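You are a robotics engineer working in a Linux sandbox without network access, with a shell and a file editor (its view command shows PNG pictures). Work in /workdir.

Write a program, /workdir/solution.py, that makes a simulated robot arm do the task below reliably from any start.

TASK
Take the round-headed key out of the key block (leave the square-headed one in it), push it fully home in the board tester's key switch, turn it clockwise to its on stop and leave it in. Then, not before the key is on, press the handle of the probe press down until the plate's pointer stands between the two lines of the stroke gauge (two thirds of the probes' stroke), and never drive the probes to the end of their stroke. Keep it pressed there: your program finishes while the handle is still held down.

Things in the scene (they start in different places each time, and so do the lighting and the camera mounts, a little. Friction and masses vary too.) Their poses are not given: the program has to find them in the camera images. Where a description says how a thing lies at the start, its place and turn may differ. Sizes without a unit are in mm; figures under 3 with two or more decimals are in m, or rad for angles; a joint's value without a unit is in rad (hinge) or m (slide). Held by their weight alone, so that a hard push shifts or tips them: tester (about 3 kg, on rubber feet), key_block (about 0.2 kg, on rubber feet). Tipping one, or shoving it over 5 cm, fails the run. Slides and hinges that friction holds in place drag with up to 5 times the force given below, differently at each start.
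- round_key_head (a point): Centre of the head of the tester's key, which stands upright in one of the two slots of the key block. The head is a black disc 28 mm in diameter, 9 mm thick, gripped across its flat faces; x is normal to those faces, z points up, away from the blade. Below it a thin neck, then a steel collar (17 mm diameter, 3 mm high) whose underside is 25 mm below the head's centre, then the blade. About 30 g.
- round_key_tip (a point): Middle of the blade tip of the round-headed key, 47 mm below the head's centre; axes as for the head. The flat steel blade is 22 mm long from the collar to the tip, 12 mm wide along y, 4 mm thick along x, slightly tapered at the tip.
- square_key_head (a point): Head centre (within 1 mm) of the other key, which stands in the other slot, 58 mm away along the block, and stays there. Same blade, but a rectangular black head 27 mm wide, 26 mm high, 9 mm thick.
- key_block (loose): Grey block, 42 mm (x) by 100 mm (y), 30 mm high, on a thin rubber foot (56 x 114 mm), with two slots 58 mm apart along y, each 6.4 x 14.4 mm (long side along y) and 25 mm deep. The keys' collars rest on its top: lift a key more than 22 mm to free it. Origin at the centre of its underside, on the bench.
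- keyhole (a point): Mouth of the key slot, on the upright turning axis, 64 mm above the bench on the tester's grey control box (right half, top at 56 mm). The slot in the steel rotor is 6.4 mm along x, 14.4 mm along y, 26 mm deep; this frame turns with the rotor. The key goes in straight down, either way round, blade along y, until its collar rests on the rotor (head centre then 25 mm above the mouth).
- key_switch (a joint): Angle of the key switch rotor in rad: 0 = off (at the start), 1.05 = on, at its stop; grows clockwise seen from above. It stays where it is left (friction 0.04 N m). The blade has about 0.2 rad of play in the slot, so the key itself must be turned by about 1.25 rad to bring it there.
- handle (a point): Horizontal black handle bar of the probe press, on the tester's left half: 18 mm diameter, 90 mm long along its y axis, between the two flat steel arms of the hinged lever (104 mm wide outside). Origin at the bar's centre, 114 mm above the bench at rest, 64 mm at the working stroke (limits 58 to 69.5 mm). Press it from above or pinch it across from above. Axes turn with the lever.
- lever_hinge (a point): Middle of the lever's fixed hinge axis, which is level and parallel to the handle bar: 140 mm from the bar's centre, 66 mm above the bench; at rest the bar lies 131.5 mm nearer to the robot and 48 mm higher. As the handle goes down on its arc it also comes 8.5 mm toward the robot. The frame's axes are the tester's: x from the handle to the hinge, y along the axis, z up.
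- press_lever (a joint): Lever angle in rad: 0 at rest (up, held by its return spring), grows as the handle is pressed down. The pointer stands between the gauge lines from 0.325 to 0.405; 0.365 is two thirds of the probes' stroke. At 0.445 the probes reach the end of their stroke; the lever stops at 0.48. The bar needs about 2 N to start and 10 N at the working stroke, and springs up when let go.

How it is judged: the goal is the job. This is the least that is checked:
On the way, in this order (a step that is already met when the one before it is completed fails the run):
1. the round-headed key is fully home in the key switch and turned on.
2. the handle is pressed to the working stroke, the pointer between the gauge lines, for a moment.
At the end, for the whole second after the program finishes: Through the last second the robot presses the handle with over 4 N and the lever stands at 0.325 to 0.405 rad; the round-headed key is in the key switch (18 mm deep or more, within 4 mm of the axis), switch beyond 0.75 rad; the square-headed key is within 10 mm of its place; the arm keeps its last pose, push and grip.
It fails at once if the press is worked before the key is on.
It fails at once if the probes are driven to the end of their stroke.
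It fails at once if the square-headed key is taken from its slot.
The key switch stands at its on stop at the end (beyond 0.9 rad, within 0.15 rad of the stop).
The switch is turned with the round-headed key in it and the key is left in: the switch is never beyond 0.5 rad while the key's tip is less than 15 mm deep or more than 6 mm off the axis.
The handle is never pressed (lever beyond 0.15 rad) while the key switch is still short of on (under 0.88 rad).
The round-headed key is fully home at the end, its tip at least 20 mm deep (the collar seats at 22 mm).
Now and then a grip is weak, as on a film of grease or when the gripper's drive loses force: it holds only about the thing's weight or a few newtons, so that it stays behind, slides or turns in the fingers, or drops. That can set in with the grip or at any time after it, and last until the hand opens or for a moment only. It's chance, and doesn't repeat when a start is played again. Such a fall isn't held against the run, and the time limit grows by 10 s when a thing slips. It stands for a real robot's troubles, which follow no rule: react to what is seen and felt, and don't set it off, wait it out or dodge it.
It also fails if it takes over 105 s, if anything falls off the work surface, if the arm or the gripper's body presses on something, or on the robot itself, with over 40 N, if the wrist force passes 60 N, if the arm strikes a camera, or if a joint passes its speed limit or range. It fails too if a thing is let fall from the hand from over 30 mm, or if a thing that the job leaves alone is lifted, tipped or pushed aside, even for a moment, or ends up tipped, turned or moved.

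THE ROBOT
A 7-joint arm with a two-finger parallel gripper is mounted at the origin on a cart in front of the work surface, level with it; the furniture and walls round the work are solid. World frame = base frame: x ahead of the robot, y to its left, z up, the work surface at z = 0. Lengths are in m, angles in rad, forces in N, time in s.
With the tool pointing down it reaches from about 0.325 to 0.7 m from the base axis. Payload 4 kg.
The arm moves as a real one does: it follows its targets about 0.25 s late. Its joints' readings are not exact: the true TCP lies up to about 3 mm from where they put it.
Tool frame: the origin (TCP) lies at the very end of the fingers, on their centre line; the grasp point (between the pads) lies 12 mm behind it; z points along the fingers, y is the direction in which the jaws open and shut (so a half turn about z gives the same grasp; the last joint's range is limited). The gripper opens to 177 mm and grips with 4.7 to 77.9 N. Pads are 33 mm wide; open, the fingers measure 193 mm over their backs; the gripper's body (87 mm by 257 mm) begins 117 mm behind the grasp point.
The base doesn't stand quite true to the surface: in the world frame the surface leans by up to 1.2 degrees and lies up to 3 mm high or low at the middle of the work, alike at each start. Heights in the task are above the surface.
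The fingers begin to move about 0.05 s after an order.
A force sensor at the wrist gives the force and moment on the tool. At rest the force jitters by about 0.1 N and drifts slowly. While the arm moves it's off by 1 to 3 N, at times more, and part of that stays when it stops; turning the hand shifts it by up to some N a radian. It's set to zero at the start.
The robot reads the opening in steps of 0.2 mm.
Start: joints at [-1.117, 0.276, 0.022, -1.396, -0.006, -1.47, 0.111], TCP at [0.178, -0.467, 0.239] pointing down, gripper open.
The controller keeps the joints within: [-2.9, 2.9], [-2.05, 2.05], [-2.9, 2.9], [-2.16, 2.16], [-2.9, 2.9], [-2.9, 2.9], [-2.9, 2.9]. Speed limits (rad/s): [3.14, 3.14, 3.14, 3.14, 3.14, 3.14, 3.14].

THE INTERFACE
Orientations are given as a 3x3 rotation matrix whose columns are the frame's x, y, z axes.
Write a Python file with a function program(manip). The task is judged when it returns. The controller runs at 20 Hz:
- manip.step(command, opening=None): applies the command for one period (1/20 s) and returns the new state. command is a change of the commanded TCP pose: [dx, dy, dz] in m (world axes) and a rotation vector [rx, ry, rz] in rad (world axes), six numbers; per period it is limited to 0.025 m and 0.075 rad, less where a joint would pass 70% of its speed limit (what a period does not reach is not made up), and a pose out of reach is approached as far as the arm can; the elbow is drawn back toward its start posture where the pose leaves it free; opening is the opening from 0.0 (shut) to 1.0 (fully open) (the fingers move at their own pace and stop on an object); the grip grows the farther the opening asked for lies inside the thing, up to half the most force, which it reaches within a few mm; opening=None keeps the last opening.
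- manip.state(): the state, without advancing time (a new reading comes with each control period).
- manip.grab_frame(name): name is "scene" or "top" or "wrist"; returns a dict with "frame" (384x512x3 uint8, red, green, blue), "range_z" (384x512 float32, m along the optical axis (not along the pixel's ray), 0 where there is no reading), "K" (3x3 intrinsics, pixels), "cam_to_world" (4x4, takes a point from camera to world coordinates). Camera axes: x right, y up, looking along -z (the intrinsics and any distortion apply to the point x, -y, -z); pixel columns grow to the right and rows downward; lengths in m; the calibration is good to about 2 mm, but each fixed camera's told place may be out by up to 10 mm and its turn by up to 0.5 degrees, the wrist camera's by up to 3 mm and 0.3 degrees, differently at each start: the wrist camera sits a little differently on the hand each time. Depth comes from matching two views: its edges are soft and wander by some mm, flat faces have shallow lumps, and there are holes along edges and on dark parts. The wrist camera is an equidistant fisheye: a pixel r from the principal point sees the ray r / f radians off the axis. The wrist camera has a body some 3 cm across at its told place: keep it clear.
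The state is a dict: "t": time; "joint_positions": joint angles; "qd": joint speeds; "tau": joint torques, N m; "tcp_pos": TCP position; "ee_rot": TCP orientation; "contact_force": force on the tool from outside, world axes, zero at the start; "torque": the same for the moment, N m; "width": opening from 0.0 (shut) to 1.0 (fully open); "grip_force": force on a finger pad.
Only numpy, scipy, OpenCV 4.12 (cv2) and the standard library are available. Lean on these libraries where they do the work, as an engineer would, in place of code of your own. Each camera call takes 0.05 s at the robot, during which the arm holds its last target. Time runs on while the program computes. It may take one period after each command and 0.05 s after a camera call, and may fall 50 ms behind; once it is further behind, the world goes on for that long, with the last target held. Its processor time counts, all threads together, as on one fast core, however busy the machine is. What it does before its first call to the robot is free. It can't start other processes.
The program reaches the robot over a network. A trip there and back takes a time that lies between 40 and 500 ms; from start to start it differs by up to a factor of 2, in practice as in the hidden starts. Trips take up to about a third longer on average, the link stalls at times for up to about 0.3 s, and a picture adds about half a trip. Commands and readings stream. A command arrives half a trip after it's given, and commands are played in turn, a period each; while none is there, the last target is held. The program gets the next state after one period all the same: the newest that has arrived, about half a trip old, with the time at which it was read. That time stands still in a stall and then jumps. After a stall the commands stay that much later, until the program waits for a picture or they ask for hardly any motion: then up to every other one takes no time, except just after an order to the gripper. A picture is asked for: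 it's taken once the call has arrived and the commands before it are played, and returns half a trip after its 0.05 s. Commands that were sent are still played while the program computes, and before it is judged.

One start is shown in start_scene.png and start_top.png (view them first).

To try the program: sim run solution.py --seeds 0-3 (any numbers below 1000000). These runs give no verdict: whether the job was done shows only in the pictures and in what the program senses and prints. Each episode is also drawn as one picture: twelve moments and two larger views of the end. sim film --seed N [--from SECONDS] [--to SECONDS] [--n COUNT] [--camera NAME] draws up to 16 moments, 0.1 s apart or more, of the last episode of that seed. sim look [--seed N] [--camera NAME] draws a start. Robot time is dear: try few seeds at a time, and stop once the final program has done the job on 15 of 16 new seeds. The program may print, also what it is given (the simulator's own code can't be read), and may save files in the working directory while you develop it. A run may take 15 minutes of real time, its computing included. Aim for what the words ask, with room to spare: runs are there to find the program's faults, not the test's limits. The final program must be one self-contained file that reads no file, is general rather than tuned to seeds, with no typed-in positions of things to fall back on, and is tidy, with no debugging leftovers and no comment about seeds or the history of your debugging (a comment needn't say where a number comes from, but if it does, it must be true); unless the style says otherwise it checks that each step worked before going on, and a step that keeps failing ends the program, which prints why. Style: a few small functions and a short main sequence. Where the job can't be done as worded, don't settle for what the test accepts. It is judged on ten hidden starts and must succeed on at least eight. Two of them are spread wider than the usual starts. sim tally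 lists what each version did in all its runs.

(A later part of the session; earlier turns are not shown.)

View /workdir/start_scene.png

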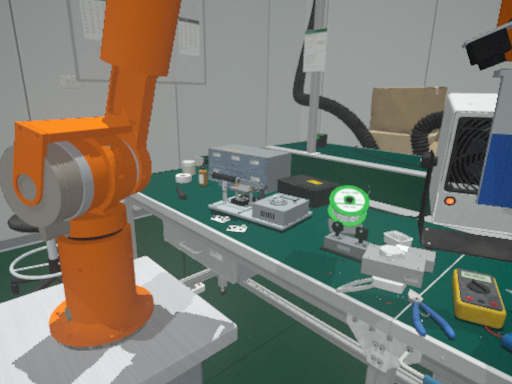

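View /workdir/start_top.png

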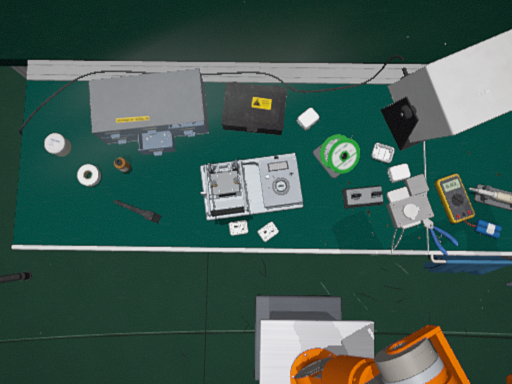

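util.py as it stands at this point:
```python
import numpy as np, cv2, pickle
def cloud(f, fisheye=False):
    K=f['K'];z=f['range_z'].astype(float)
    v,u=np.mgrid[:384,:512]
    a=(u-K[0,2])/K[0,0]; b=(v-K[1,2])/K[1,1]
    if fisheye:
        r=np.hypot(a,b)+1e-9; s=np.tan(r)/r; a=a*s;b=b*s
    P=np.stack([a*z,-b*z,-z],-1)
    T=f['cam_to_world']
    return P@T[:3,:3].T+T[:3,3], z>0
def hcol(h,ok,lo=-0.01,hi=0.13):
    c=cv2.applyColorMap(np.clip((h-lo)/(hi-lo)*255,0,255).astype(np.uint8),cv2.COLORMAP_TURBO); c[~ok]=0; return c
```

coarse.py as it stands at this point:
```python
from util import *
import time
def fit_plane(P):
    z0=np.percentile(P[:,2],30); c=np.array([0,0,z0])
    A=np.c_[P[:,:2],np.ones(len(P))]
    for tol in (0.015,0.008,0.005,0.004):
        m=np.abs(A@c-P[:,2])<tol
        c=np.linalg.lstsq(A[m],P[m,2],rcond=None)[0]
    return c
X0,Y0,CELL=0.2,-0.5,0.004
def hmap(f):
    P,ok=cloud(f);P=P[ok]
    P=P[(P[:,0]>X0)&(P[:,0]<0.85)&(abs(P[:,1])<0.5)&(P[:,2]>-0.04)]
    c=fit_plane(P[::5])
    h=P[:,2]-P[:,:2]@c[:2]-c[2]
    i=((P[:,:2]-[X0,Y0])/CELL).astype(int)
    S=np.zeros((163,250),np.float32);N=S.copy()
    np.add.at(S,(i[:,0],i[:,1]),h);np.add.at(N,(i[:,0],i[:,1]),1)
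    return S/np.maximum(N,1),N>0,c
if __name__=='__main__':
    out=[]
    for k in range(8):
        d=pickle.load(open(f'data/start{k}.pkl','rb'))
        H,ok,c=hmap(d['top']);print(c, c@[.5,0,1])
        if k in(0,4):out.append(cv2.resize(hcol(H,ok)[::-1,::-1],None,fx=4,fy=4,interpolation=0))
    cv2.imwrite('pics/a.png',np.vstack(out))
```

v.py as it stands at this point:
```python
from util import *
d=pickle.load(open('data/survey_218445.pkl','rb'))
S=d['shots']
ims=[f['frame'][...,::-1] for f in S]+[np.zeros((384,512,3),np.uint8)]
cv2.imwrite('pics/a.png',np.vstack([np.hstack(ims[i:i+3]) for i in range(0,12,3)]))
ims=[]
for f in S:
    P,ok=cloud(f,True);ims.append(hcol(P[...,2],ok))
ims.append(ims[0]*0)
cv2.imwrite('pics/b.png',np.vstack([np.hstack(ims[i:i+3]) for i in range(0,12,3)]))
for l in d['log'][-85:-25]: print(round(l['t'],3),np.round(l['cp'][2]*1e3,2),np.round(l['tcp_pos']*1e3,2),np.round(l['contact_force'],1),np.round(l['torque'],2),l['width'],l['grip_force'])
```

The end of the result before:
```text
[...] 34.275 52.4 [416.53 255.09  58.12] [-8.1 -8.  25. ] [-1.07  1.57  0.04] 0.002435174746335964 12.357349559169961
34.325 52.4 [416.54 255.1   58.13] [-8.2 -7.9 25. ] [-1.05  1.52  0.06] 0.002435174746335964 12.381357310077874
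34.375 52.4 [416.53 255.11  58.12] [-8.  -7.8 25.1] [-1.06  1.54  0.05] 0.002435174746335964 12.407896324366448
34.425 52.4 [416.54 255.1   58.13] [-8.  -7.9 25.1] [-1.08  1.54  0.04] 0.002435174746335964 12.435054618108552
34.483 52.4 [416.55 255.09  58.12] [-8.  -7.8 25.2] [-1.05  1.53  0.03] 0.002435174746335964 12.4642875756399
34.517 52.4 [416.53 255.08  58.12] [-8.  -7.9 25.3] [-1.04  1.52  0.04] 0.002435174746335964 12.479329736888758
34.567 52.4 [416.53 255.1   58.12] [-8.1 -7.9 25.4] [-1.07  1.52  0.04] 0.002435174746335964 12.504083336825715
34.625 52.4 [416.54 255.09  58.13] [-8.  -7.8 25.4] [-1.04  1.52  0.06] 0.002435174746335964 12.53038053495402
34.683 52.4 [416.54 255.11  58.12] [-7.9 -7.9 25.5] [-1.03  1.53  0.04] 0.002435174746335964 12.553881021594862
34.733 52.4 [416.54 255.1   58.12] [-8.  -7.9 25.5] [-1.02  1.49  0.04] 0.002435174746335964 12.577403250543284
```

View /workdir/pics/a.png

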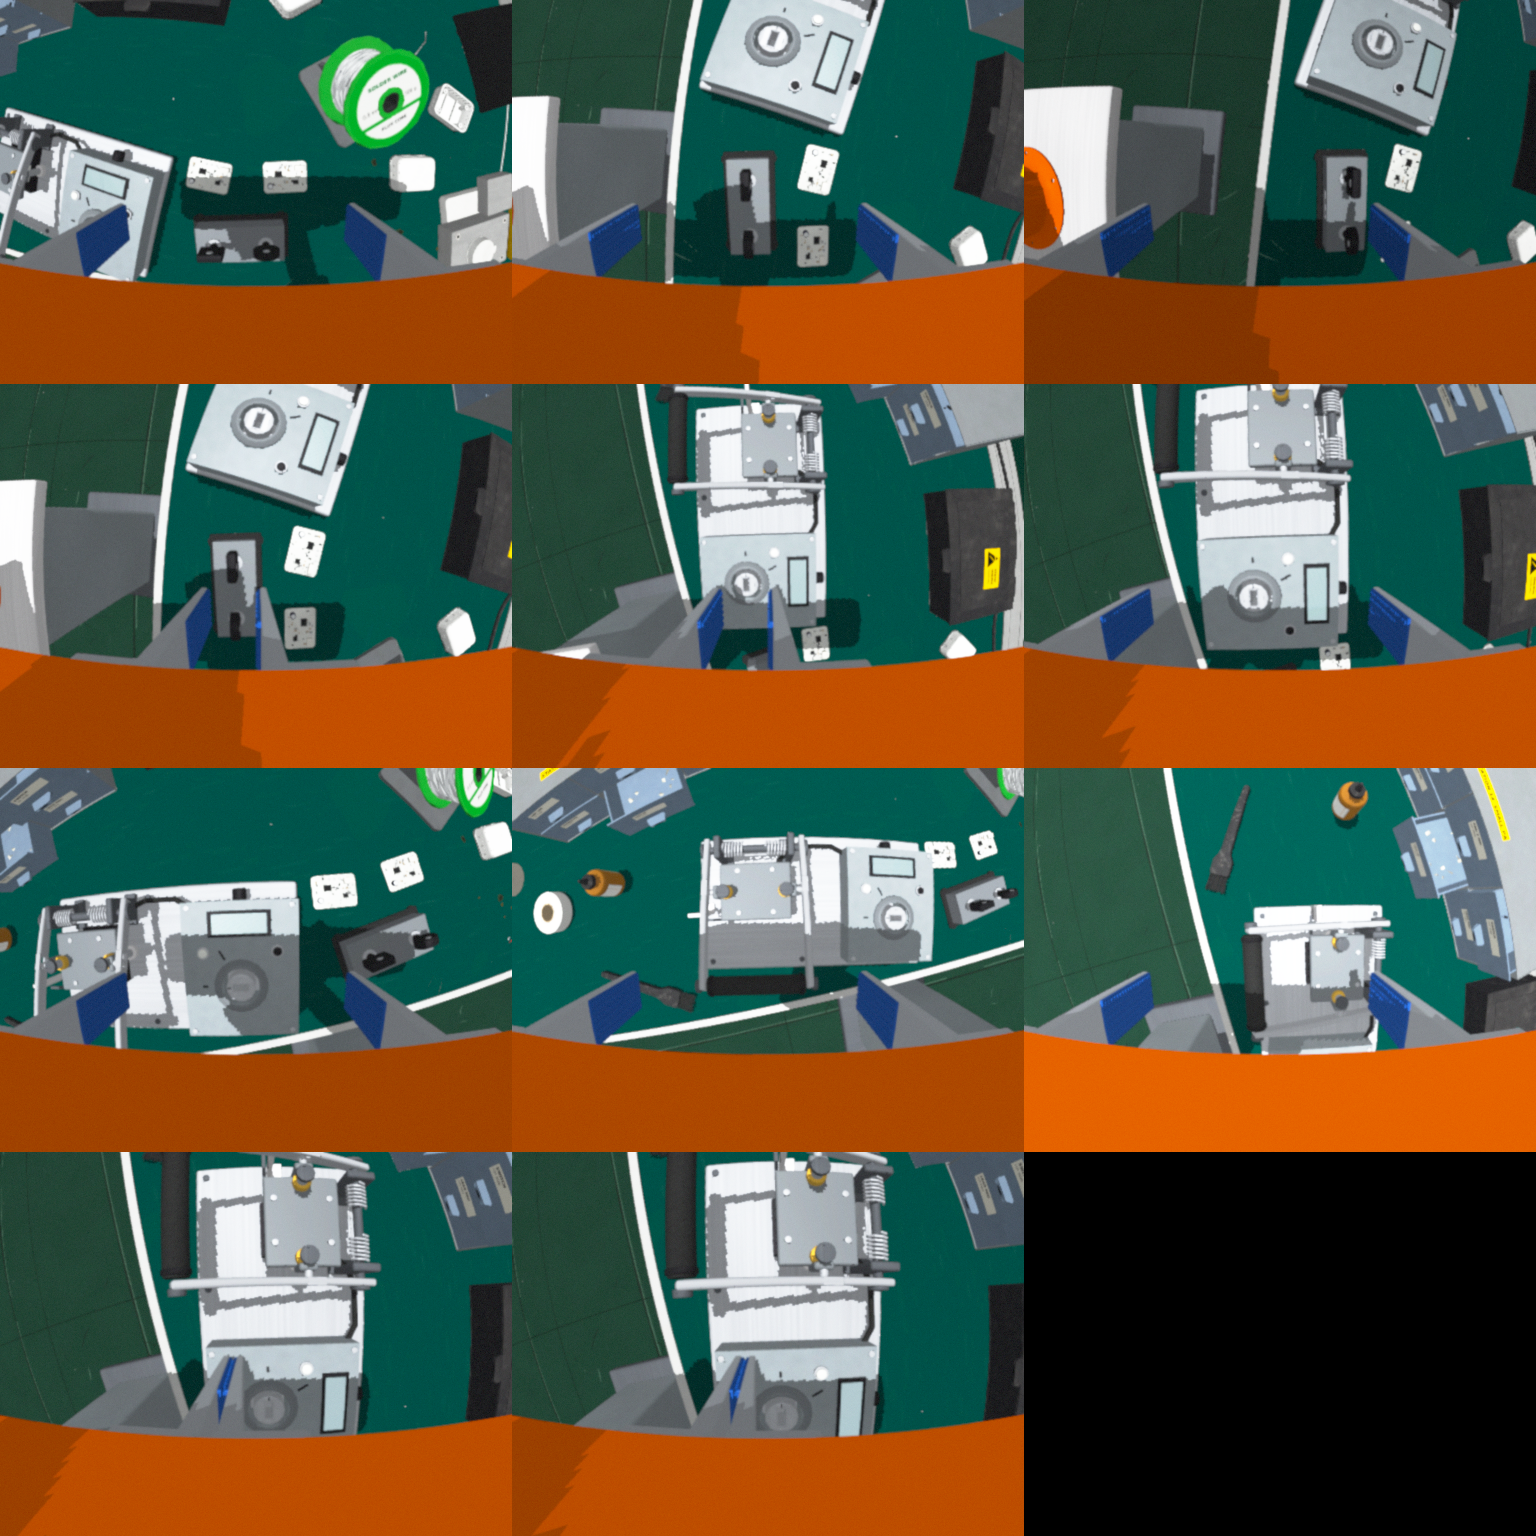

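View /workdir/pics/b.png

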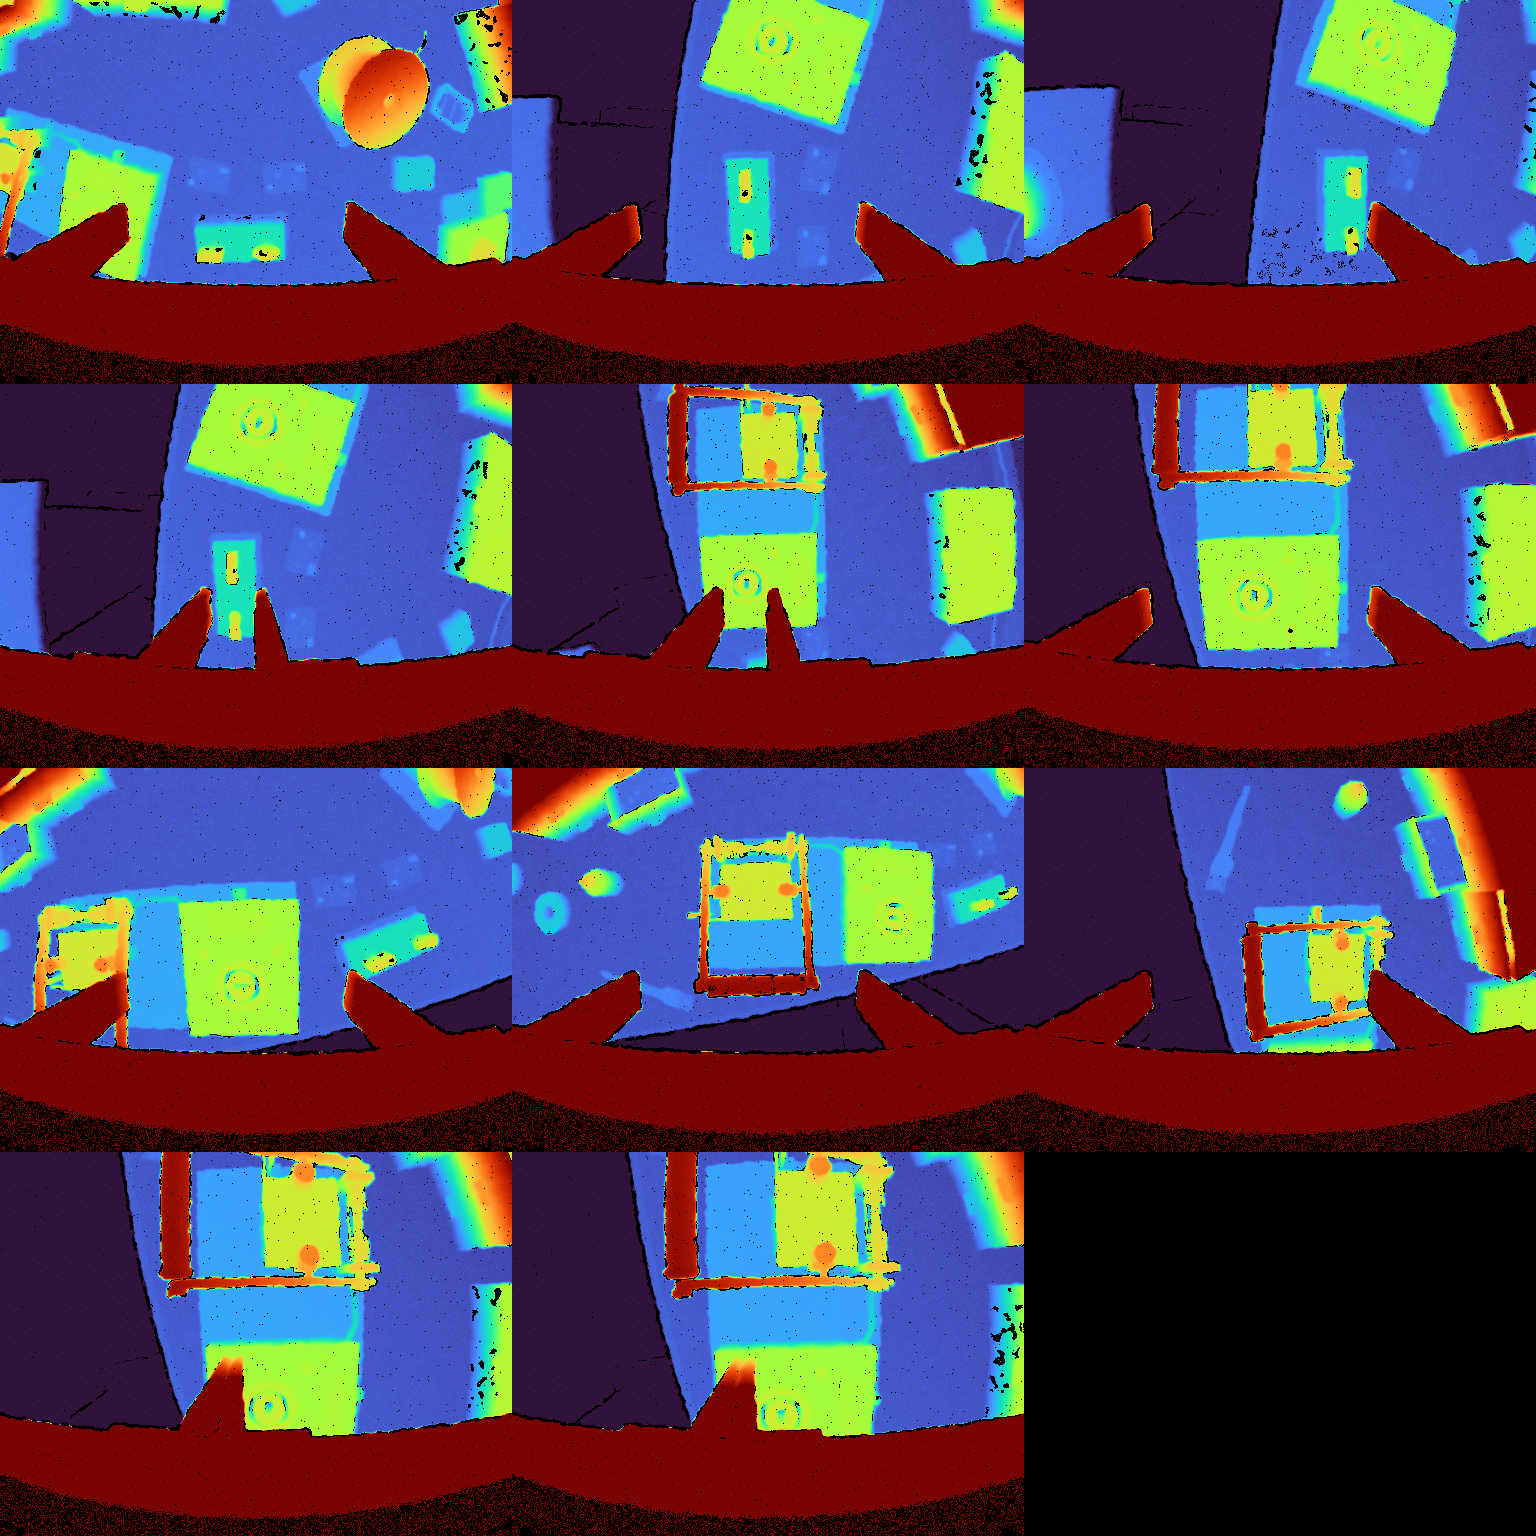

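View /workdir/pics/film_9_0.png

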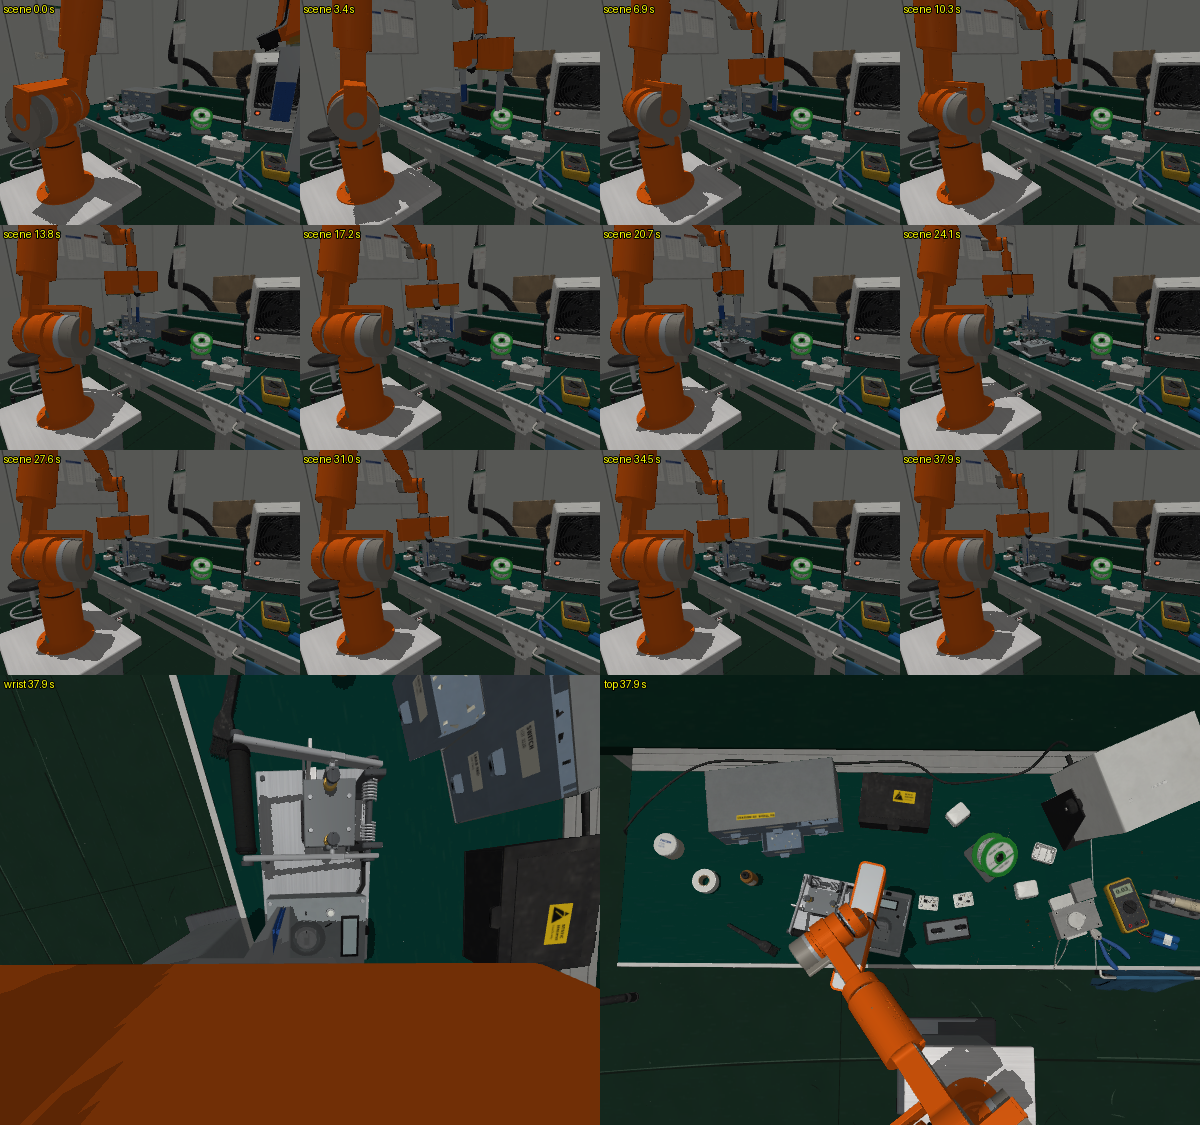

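```bash
cd /workdir; cat >> util.py <<'E'
def project(f,P):
    T=f['cam_to_world'];K=f['K'];c=(P-T[:3,3])@T[:3,:3]
    r=np.hypot(c[...,0],c[...,1])+1e-12;th=np.arctan2(r,-c[...,2])
    return np.stack([K[0,2]+K[0,0]*th*c[...,0]/r,K[1,2]-K[1,1]*th*c[...,1]/r],-1)
def ortho(f,img,c,yaw,half,res):
    g=np.arange(half,-half-res/2,-res);X,Y=np.meshgrid(g,g,indexing='ij')
    P=np.stack([c[0]+np.cos(yaw)*X-np.sin(yaw)*Y,c[1]+np.sin(yaw)*X+np.cos(yaw)*Y,X*0+c[2]],-1)
    uv=project(f,P).astype(np.float32)
    return cv2.remap(img,uv[...,0],uv[...,1],cv2.INTER_CUBIC)
E
cat > v.py <<'E'
from util import *
from coarse import fit_plane
d=pickle.load(open('data/survey_218445.pkl','rb'))
S={f['name']:f for f in d['shots']};T=d['T'];B=d['B']
for n,f in S.items():
    P,ok=cloud(f,True);P=P[ok];P=P[abs(P[:,2])<0.012];P=P[P[:,0]>0.36];c=fit_plane(P);
    Q,ok=cloud(f,True);Q=Q[ok];Q=Q[(np.hypot(Q[:,0]-T[1],Q[:,1]-T[2])<0.045)&(abs(Q[:,2]-0.056)<0.005)]
    print(n,np.round(c,4),np.round(c@[T[1],T[2],1],4),np.median(Q[:,2]) if len(Q) else 0)
r1=[];r2=[]
for n in ('k90hi','k90','k0','h0'):
    f=S[n];r1.append(ortho(f,f['frame'][...,::-1].copy(),[T[1],T[2],0.064],T[3],0.038,0.0002))
    P,ok=cloud(f,True);r2.append(ortho(f,hcol(P[...,2],ok,0.04,0.07),[T[1],T[2],0.064],T[3],0.038,0.0002))
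r3=[];r4=[]
for n in ('b0','b90','b90off','k0'):
    f=S[n];r3.append(ortho(f,f['frame'][...,::-1].copy(),[B[1],B[2],0.04],B[3],0.076,0.0004))
    P,ok=cloud(f,True);r4.append(ortho(f,hcol(P[...,2],ok,0.0,0.08),[B[1],B[2],0.04],B[3],0.076,0.0004))
cv2.imwrite('pics/a.png',np.vstack([np.hstack(r) for r in (r1,r2,r3,r4)]))
cv2.imwrite('pics/b.png',np.vstack([cv2.resize(S[n]['frame'][180:300,130:330,::-1],None,fx=5,fy=5,interpolation=cv2.INTER_CUBIC) for n in ('k90hi','shut')]))
E
python3 v.py
```

View /workdir/pics/a.png

View /workdir/pics/b.png

```text
b0 [-0.0074 -0.0032  0.0099] 0.0059 0.06073448250221375
b90 [-0.0084 -0.0099  0.0103] 0.0044 0.06022422210246983
b90off [-0.009  -0.0087  0.0097] 0.0038 0.05984121837629647
b90 narrow [-0.0089 -0.0094  0.0106] 0.0046 0.060262731129818836
k90hi [-0.0085 -0.0079  0.0107] 0.0052 0.06049851045657553
k90 [-0.0095 -0.008   0.011 ] 0.005 0.06047390892362367
k0 [-0.0063 -0.0016  0.0082] 0.005 0.06049436296356353
h0 [-0.0061 -0.0027  0.008 ] 0.0047 0.060337849093678675
h90 [-0.0077 -0.0079  0.0105] 0.0053 0
shut [-0.0098 -0.007   0.0106] 0.0047 0.06031007692842065
touch [-0.0099 -0.007   0.0105] 0.0046 0.0602131077945629
```

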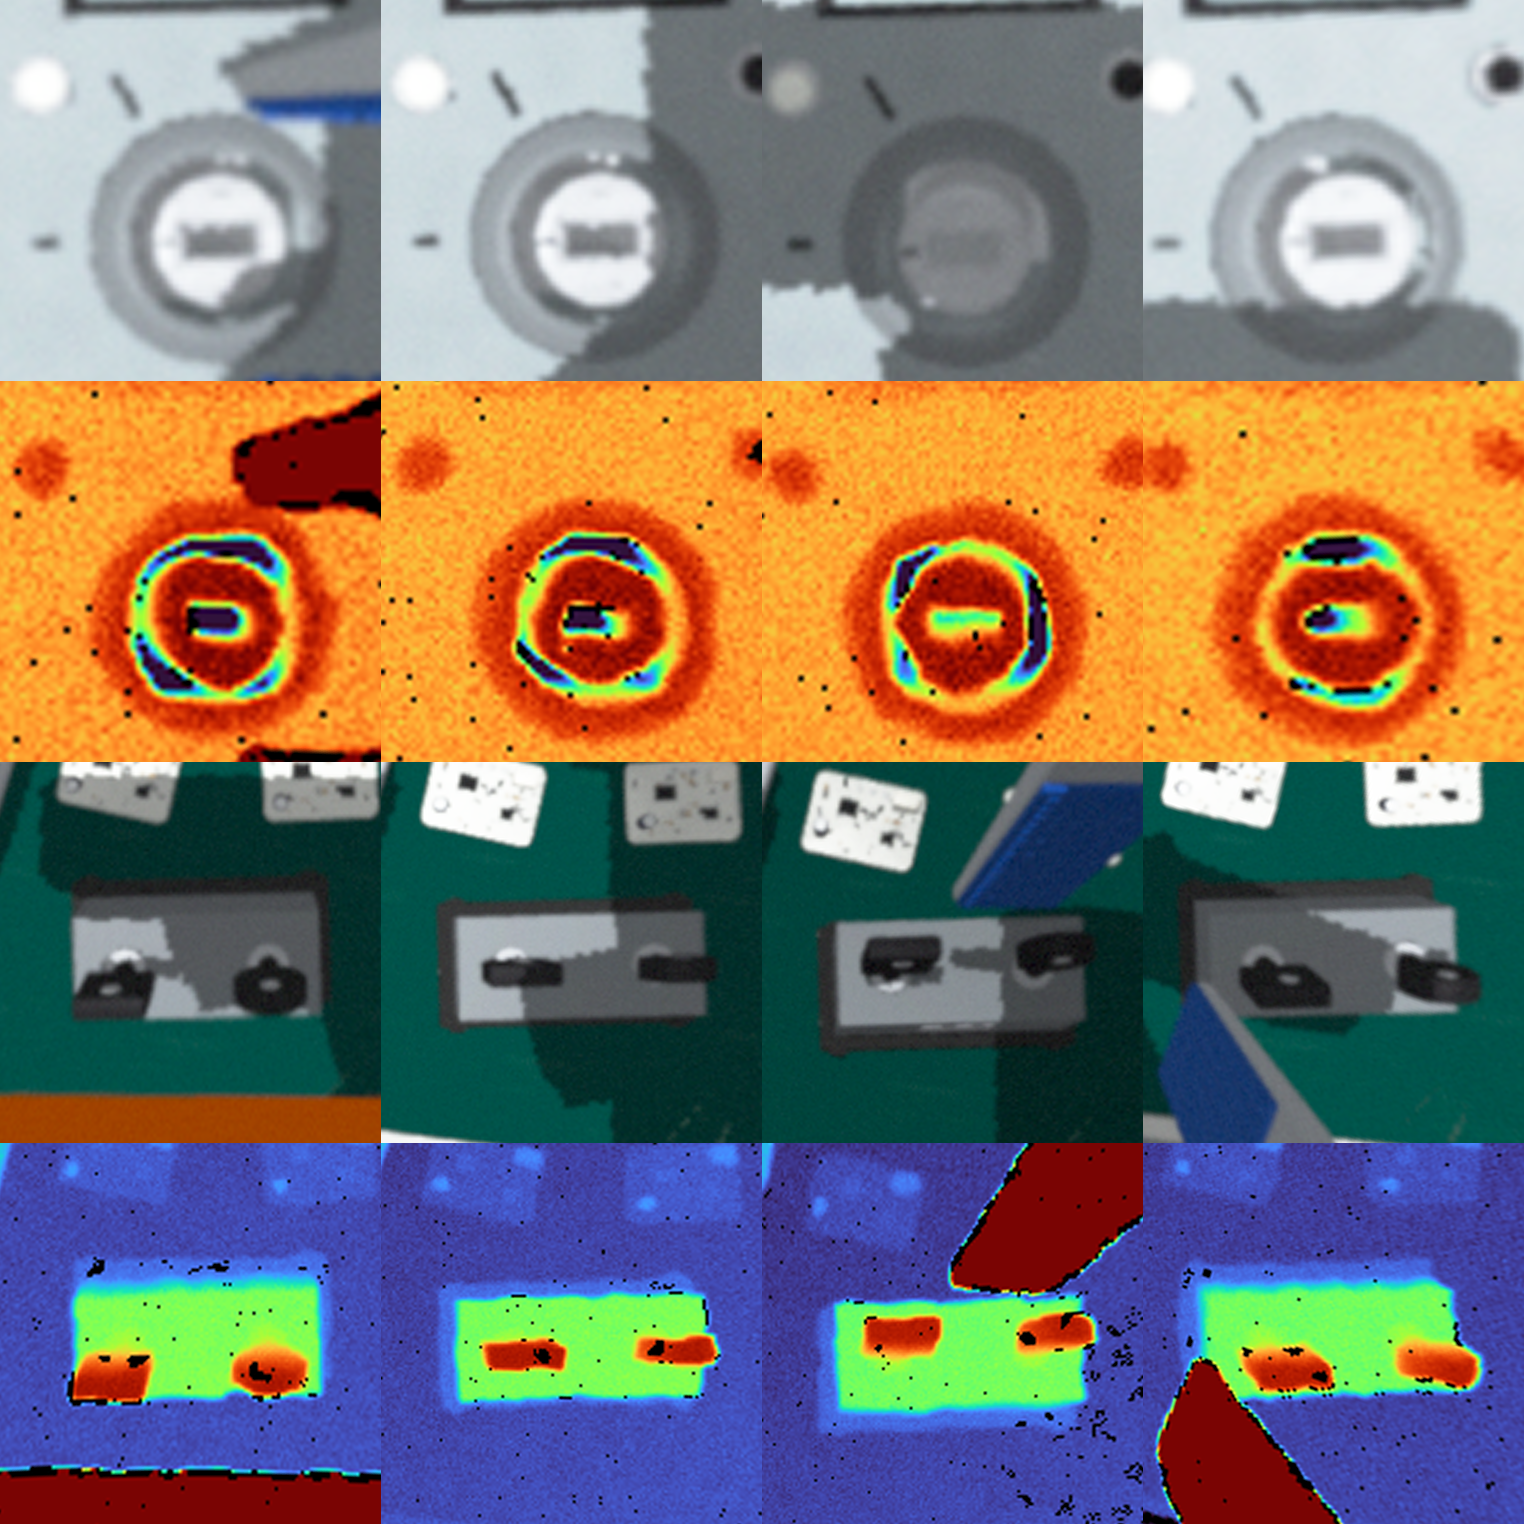

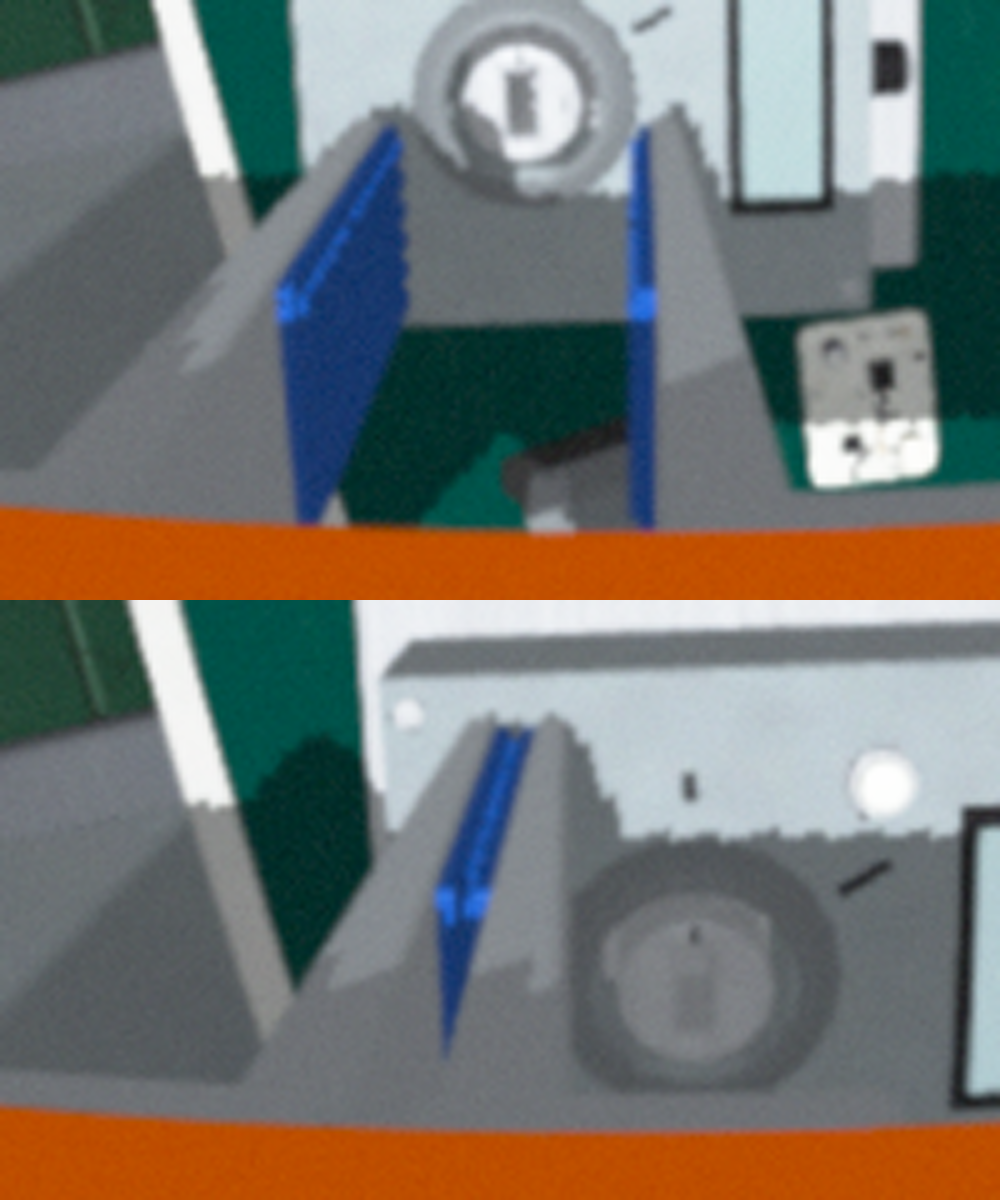

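```bash
cd /workdir; cat > v.py <<'E'
from util import *
from scipy.optimize import least_squares
from scipy.spatial.transform import Rotation as Rot
d=pickle.load(open('data/survey_218445.pkl','rb'))
L=d['log'][::5]
Q=np.array([l['joint_positions'] for l in L]);P=np.array([l['tcp_pos'] for l in L]);RR=np.array([l['ee_rot'] for l in L])
def fk(q,x):
    R=np.eye(3);p=np.zeros(3)
    for i,(ax,sg) in enumerate(zip('zyzyzyz',(1,1,1,-1,1,-1,1))):
        if i==1:p=p+R@[x[4],0,x[0]]
        if i==3:p=p+R@[x[5],0,x[1]]
        if i==5:p=p+R@[x[6],0,x[2]]
        R=R@Rot.from_euler(ax,sg*q[i]).as_matrix()
    return p+R@[0,0,x[3]],R
r=least_squares(lambda x:np.concatenate([fk(q,x)[0]-p for q,p in zip(Q,P)]),[.3,.4,.4,.3,0,0,0]);print(r.x.round(4),np.abs(r.fun).max());print((fk(Q[50],r.x)[1].T@RR[50]).round(3))
ims=[]
for k in range(8):
    d=pickle.load(open(f'data/start{k}.pkl','rb'));f=d['wrist'];s=d['state']
    P,ok=cloud(f,True);P=(P-s['tcp_pos'])@s['ee_rot']*1000
    im=f['frame'].astype(float);bl=(im[...,2]>1.6*im[...,0])&(im[...,2]>1.4*im[...,1])&ok&(P[...,2]<8)&(P[...,2]>-80)
    o=[]
    for sg in(-1,1):
        m=bl&(P[...,1]*sg>0);me=cv2.erode(m.astype(np.uint8),np.ones((5,5)))>0
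        v,u=np.nonzero(m);o+=[len(u),u.mean(),v.mean(),*P[me].mean(0)]
    print(np.round(o,2))
    ims.append(cv2.resize(np.hstack([f['frame'][195:290,65:150,::-1],f['frame'][195:290,330:415,::-1]]),None,fx=4,fy=4,interpolation=cv2.INTER_CUBIC))
cv2.imwrite('pics/a.png',np.vstack([np.hstack(ims[i:i+2]) for i in range(0,8,2)]))
print(np.percentile(P[m],[0,2,50,98,100],axis=0))
E
python3 v.py
```

View /workdir/pics/a.png

```text
[ 4.2353  0.4212  0.357   4.3307  0.1167 -0.0732  0.0709] 0.07277019000181935
[[-1. -0. -0.]
 [ 0. -1. -0.]
 [-0. -0.  1.]]
[ 2.1120e+03  1.0027e+02  2.3669e+02  1.3100e+00 -8.9990e+01 -4.8920e+01
  1.7360e+03  3.6477e+02  2.3868e+02  2.5200e+00  8.7620e+01 -5.0690e+01]
[ 2.0810e+03  1.0246e+02  2.3853e+02 -1.1200e+00 -8.9840e+01 -4.6010e+01
  1.6400e+03  3.6429e+02  2.4134e+02 -5.0000e-01  8.8430e+01 -4.8110e+01]
[ 2.1150e+03  1.0176e+02  2.3926e+02 -1.7000e-01 -8.8600e+01 -4.8390e+01
  1.7590e+03  3.6543e+02  2.4101e+02  8.1000e-01  8.8130e+01 -5.0400e+01]
[ 2.1090e+03  9.8820e+01  2.3783e+02 -1.7000e-01 -9.2160e+01 -4.6990e+01
  1.6840e+03  3.6162e+02  2.4068e+02  7.0000e-01  8.5820e+01 -5.0290e+01]
[ 2.1530e+03  1.0037e+02  2.3811e+02  5.4000e-01 -8.9410e+01 -5.0360e+01
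  1.8320e+03  3.6667e+02  2.4005e+02  2.2500e+00  8.8870e+01 -5.1310e+01]
[ 2.0160e+03  1.0278e+02  2.3383e+02  1.5700e+00 -8.9980e+01 -4.4630e+01
  1.6360e+03  3.6334e+02  2.3566e+02  2.8800e+00  8.7650e+01 -4.8810e+01]
[2019.    102.49  231.42    4.32  -89.63  -45.33 1702.    365.1   234.79
    3.18   88.99  -47.6 ]
[ 2.0880e+03  1.0008e+02  2.3680e+02  5.3000e-01 -9.1270e+01 -4.6580e+01
  1.6830e+03  3.6384e+02  2.3903e+02  2.0100e+00  8.7240e+01 -5.0870e+01]
[[-35.45699488  84.11463482 -78.93029329]
 [-15.17325748  86.28249497 -75.83316274]
 [  2.15559774  87.4188462  -51.5164572 ]
 [ 14.6664163   89.78324554  -5.39724765]
 [ 15.49420854 105.0552764    3.44650697]]
```

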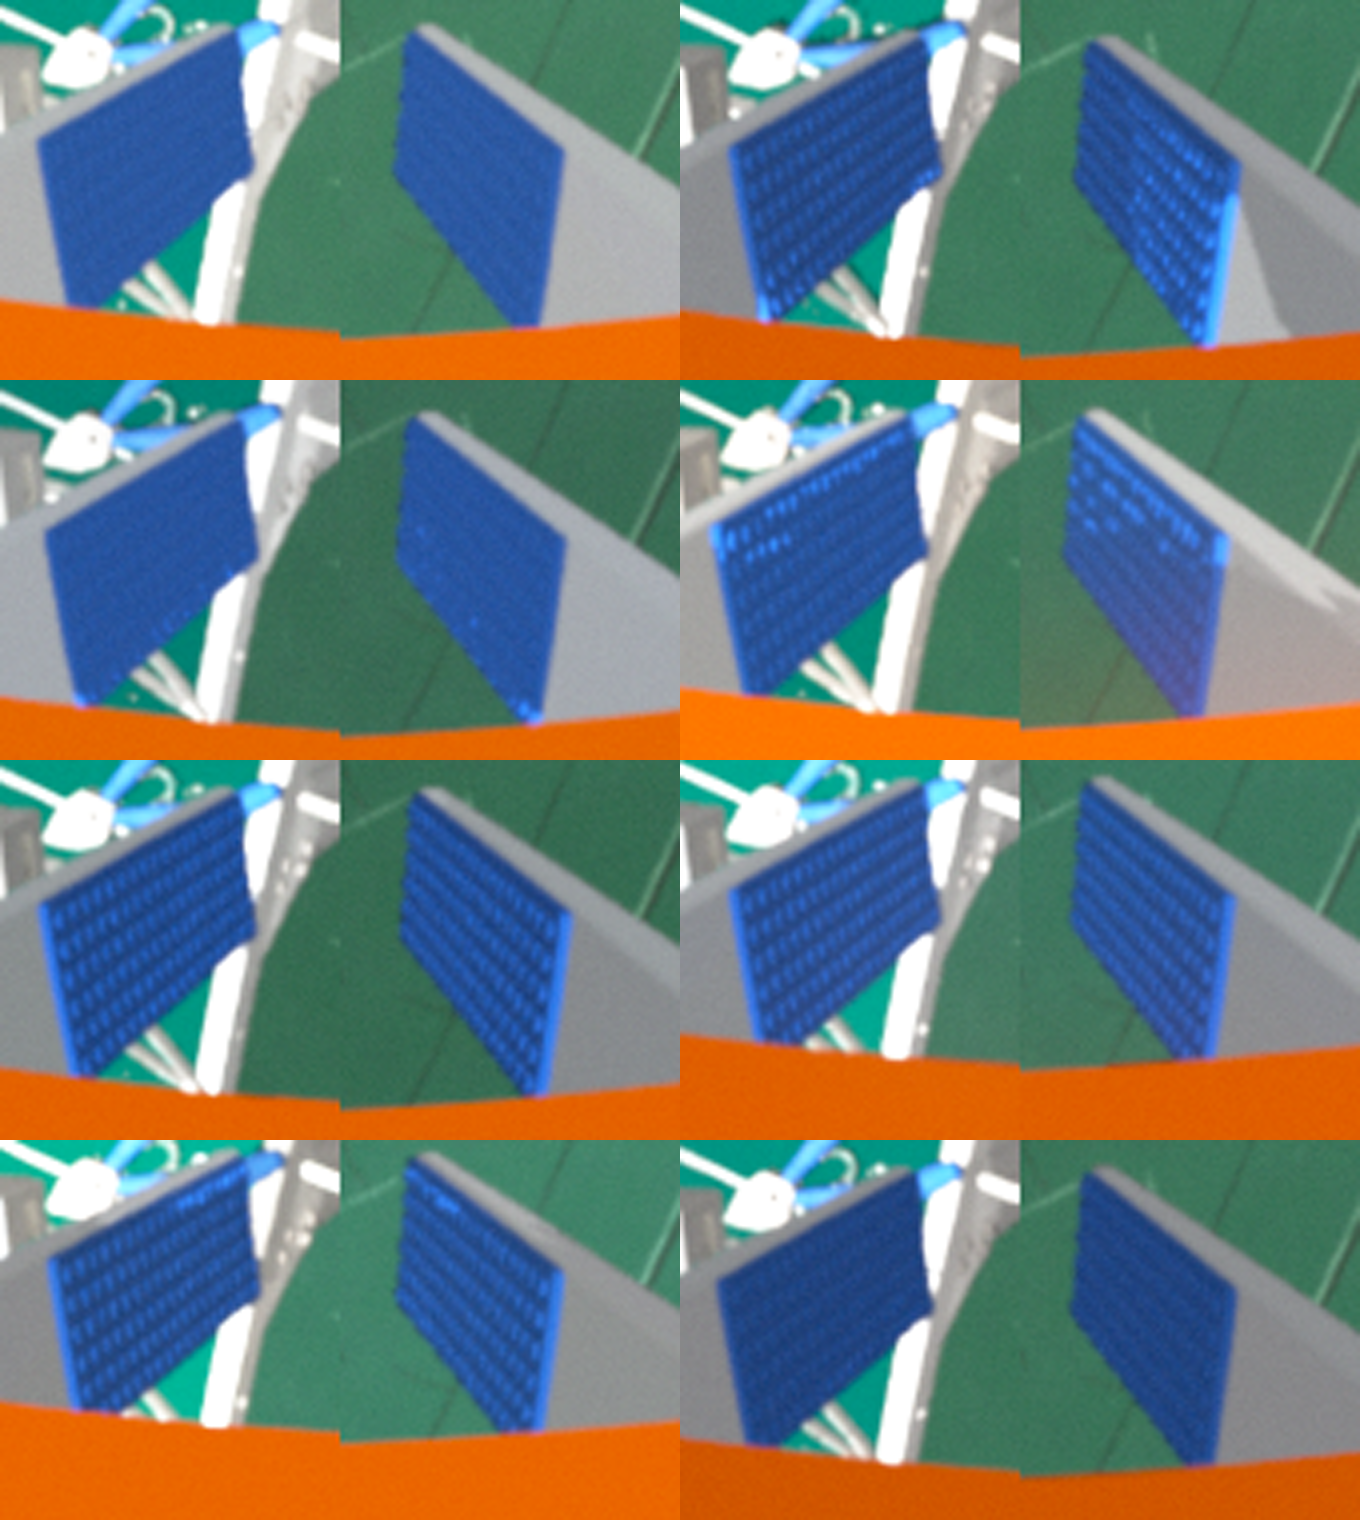

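```bash
cd /workdir; cat > kin.py <<'E'
from util import *
from scipy.spatial.transform import Rotation as Rot
import itertools,sys
d=pickle.load(open('data/survey_218445.pkl','rb'))
L=d['log'][::3]
Q=np.array([l['joint_positions'] for l in L]);P=np.array([l['tcp_pos'] for l in L]);RR=np.array([l['ee_rot'] for l in L])
def frames(q,sg):
    R=np.eye(3);o=[]
    for ax,s,a in zip('zyzyzyz',sg,q):
        R=R@Rot.from_euler(ax,s*a).as_matrix();o.append(R)
    return o
for s3,s5,s7 in itertools.product((1,-1),repeat=3):
    sg=(1,1,s3,-1,s5,-1,s7)
    F=[frames(q,sg) for q in Q]
    E=Rot.from_matrix([f[-1].T@r for f,r in zip(F,RR)]);e=(E*E[0].inv()).magnitude().max()
    if e<0.01:
        A=np.vstack([np.hstack([np.eye(3)[:,2:]]+[f[i][:,c] for i,c in enumerate(([0,1],[0,2],[0,1],[0,2],[0,1],[0,2],[0,1]))]) for f in F])
        x=np.linalg.lstsq(A,P.ravel(),rcond=None)[0];print(sg,e,x.round(4),np.abs(A@x-P.ravel()).max(),E[0].as_rotvec())
E
python3 kin.py
cat > pads.py <<'E'
from util import *
from scipy.optimize import least_squares
from scipy.spatial.transform import Rotation as Rot
from scipy.ndimage import map_coordinates, gaussian_filter1d
def pad_edges(g,half):
    a,L,t,z0=g
    u=np.linspace(0.12,0.8,14)[:,None];A=[];D=[]
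    for s in(-1,1):
        c=np.array([[a,s*half,z0],[-a,s*half,z0],[-a,s*half,-L],[-a,s*(half+t),-L],[a,s*(half+t),-L],[a,s*(half+t),z0]])
        for i,j in((0,1),(1,2),(4,3),(4,5)):
            A.append(c[i]+u*(c[j]-c[i]));D.append(np.tile((c[j]-c[i])*0.01,(len(u),1)))
    return np.vstack(A),np.vstack(D)
def cam(f,T0,x):
    T=T0.copy();T[:3,3]+=x[:3];T[:3,:3]=Rot.from_rotvec(x[3:6]).as_matrix()@T[:3,:3];return dict(K=f['K'],cam_to_world=T)
def measure(f,c,g,half,reach):
    im=f['frame'].astype(np.float32);b=im[...,2]-0.5*(im[...,0]+im[...,1])
    A,D=pad_edges(g,half);p=project(c,A);t=project(c,A+D)-p;n=np.c_[t[:,1],-t[:,0]];n/=np.linalg.norm(n,axis=1)[:,None]
    cen=np.repeat(p.reshape(2,-1,2).mean(1),len(p)//2,0);n*=np.sign(((p-cen)*n).sum(1))[:,None]
    s=np.arange(-reach,reach+.01,0.1);q=p[:,None]+s[None,:,None]*n[:,None]
    pr=gaussian_filter1d(map_coordinates(b,[q[...,1],q[...,0]],order=1),8,axis=1,order=1,mode='nearest')
    return p+s[pr.argmin(1)][:,None]*n,n
if __name__=='__main__':
    Fs=[]
    for k in range(8):
        d=pickle.load(open(f'data/start{k}.pkl','rb'));Fs.append((d['wrist'],d['state']))
    d=pickle.load(open('data/survey_218445.pkl','rb'))
    Fs+=[(f,f['s']) for f in d['shots'] if f['s']['width']>0.99]
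    T0=[]
    for f,s in Fs:
        T=np.eye(4);T[:3,:3]=s['ee_rot'];T[:3,3]=s['tcp_pos'];T0.append(np.linalg.inv(T)@f['cam_to_world'])
    N=len(Fs);X=np.zeros((N,6));g=np.array([.0165,.078,.002,0.]);half=.0885
    for reach in(8,4,3,3):
        M=[measure(f,cam(f,T,x),g,half,reach) for (f,s),T,x in zip(Fs,T0,X)]
        def res(v):
            g=v[:4];X=v[4:].reshape(N,6);A=pad_edges(g,half)[0]
            return np.concatenate([np.r_[((project(cam(f,T,x),A)-m[0])*m[1]).sum(1),x[:3]/.002*.5*(1 if i<8 else .3),x[3:]/.003*.5] for i,((f,s),T,x,m) in enumerate(zip(Fs,T0,X,M))])
        r=least_squares(res,np.r_[g,X.ravel()],loss='soft_l1',f_scale=0.3,x_scale=1e-3);g=r.x[:4];X=r.x[4:].reshape(N,6)
    print(g*1e3);R=r.fun.reshape(N,-1)[:,:112].reshape(N,8,14)
    print(np.round(np.median(R,2),2))
    for T,x in zip(T0,X):
        p=np.array([0,0,0.03]);pp=Rot.from_rotvec(x[3:]).apply(p-T[:3,3])+T[:3,3]+x[:3]
        print(np.round(x*1e3,2),np.round((pp-p)*1e3,2))
E
python3 pads.py
```

```text
(1, 1, 1, -1, 1, -1, 1) 5.02079242953974e-16 [ 0.2339  0.      0.0656 -0.      0.4486  0.     -0.0658 -0.      0.3753
  0.     -0.0527  0.      0.3888  0.      0.    ] 1.2698175844150228e-15 [-2.58058042e-16  1.98427658e-17  3.14159265e+00]
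[14.73636987 75.69549416  2.83563943 -4.13605076]
[[ 0.25 -0.2   0.05  0.    0.09  0.01 -0.   -0.  ]
 [ 0.4   0.41  0.11  0.05 -0.01  0.15 -0.1   0.1 ]
 [ 0.16 -0.09  0.   -0.01  0.03 -0.    0.   -0.  ]
 [ 0.39 -0.14  0.   -0.1  -0.    0.1   0.05  0.05]
 [ 0.24  0.37  0.    0.09 -0.05  0.15  0.    0.1 ]
 [ 0.49  0.51  0.    0.15  0.1   0.21  0.05  0.1 ]
 [ 0.35  0.75  0.09  0.12  0.05  0.11 -0.    0.09]
 [ 0.46  0.1   0.04  0.01  0.14  0.09  0.1   0.01]
 [ 0.09  0.2   0.05  0.21  0.   -0.09 -0.05 -0.  ]
 [-0.2  -0.19 -0.11 -0.2  -0.3  -0.2  -0.09 -0.1 ]
 [-0.11 -0.23 -0.1  -0.21 -0.25 -0.1  -0.09 -0.05]
 [-0.1  -0.2  -0.09 -0.15 -0.12 -0.1  -0.09 -0.11]
 [ 0.1   0.06  0.02  0.    0.03  0.01  0.05  0.  ]
 [-0.16 -0.3  -0.1  -0.19 -0.15  0.15  0.    0.15]
 [-0.15 -0.31 -0.09 -0.14 -0.36 -0.09 -0.04 -0.06]]
[-0.28  0.28  0.79 -4.45  0.28  0.09] [-0.21  1.4   0.89]
[ 2.06 -0.41 -0.5  -2.82 -0.93 -4.18] [ 1.74  0.59 -0.51]
[ 1.45 -0.69  0.27 -6.35  0.4   1.86] [1.59 0.8  0.41]
[ 0.93  2.24  0.09 -4.93  0.03  0.79] [0.95 3.43 0.18]
[ 0.01 -0.64  2.05 -4.99 -0.19  0.62] [-0.03  0.58  2.13]
[-0.92  0.59 -2.34 -3.35 -0.78  2.22] [-1.08  1.29 -2.34]
[-2.34 -0.05 -1.12 -1.36 -1.19 -2.36] [-2.68  0.46 -1.17]
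[-0.17  1.92  0.32 -0.46  1.01  2.61] [0.13 1.86 0.39]
[ 1.78 -3.49  0.24 -5.43  0.41 -3.83] [ 1.81 -1.85  0.38]
[-0.16 -0.27 -0.56 -5.47  1.65  5.61] [ 0.36  0.74 -0.35]
[ 1.13 -0.99  0.03 -5.15  1.64  3.41] [1.61 0.09 0.23]
[ 1.11 -0.5   0.15 -4.88  1.97  1.8 ] [1.64 0.62 0.37]
[ 1.2  -0.52 -0.   -7.85  0.48  2.12] [1.35 1.32 0.17]
[ 1.56  0.58  0.4  -0.4   1.16  4.81] [1.94 0.36 0.48]
[ 2.52  0.06 -0.36 -1.93  0.85  1.68] [ 2.77  0.43 -0.26]
```

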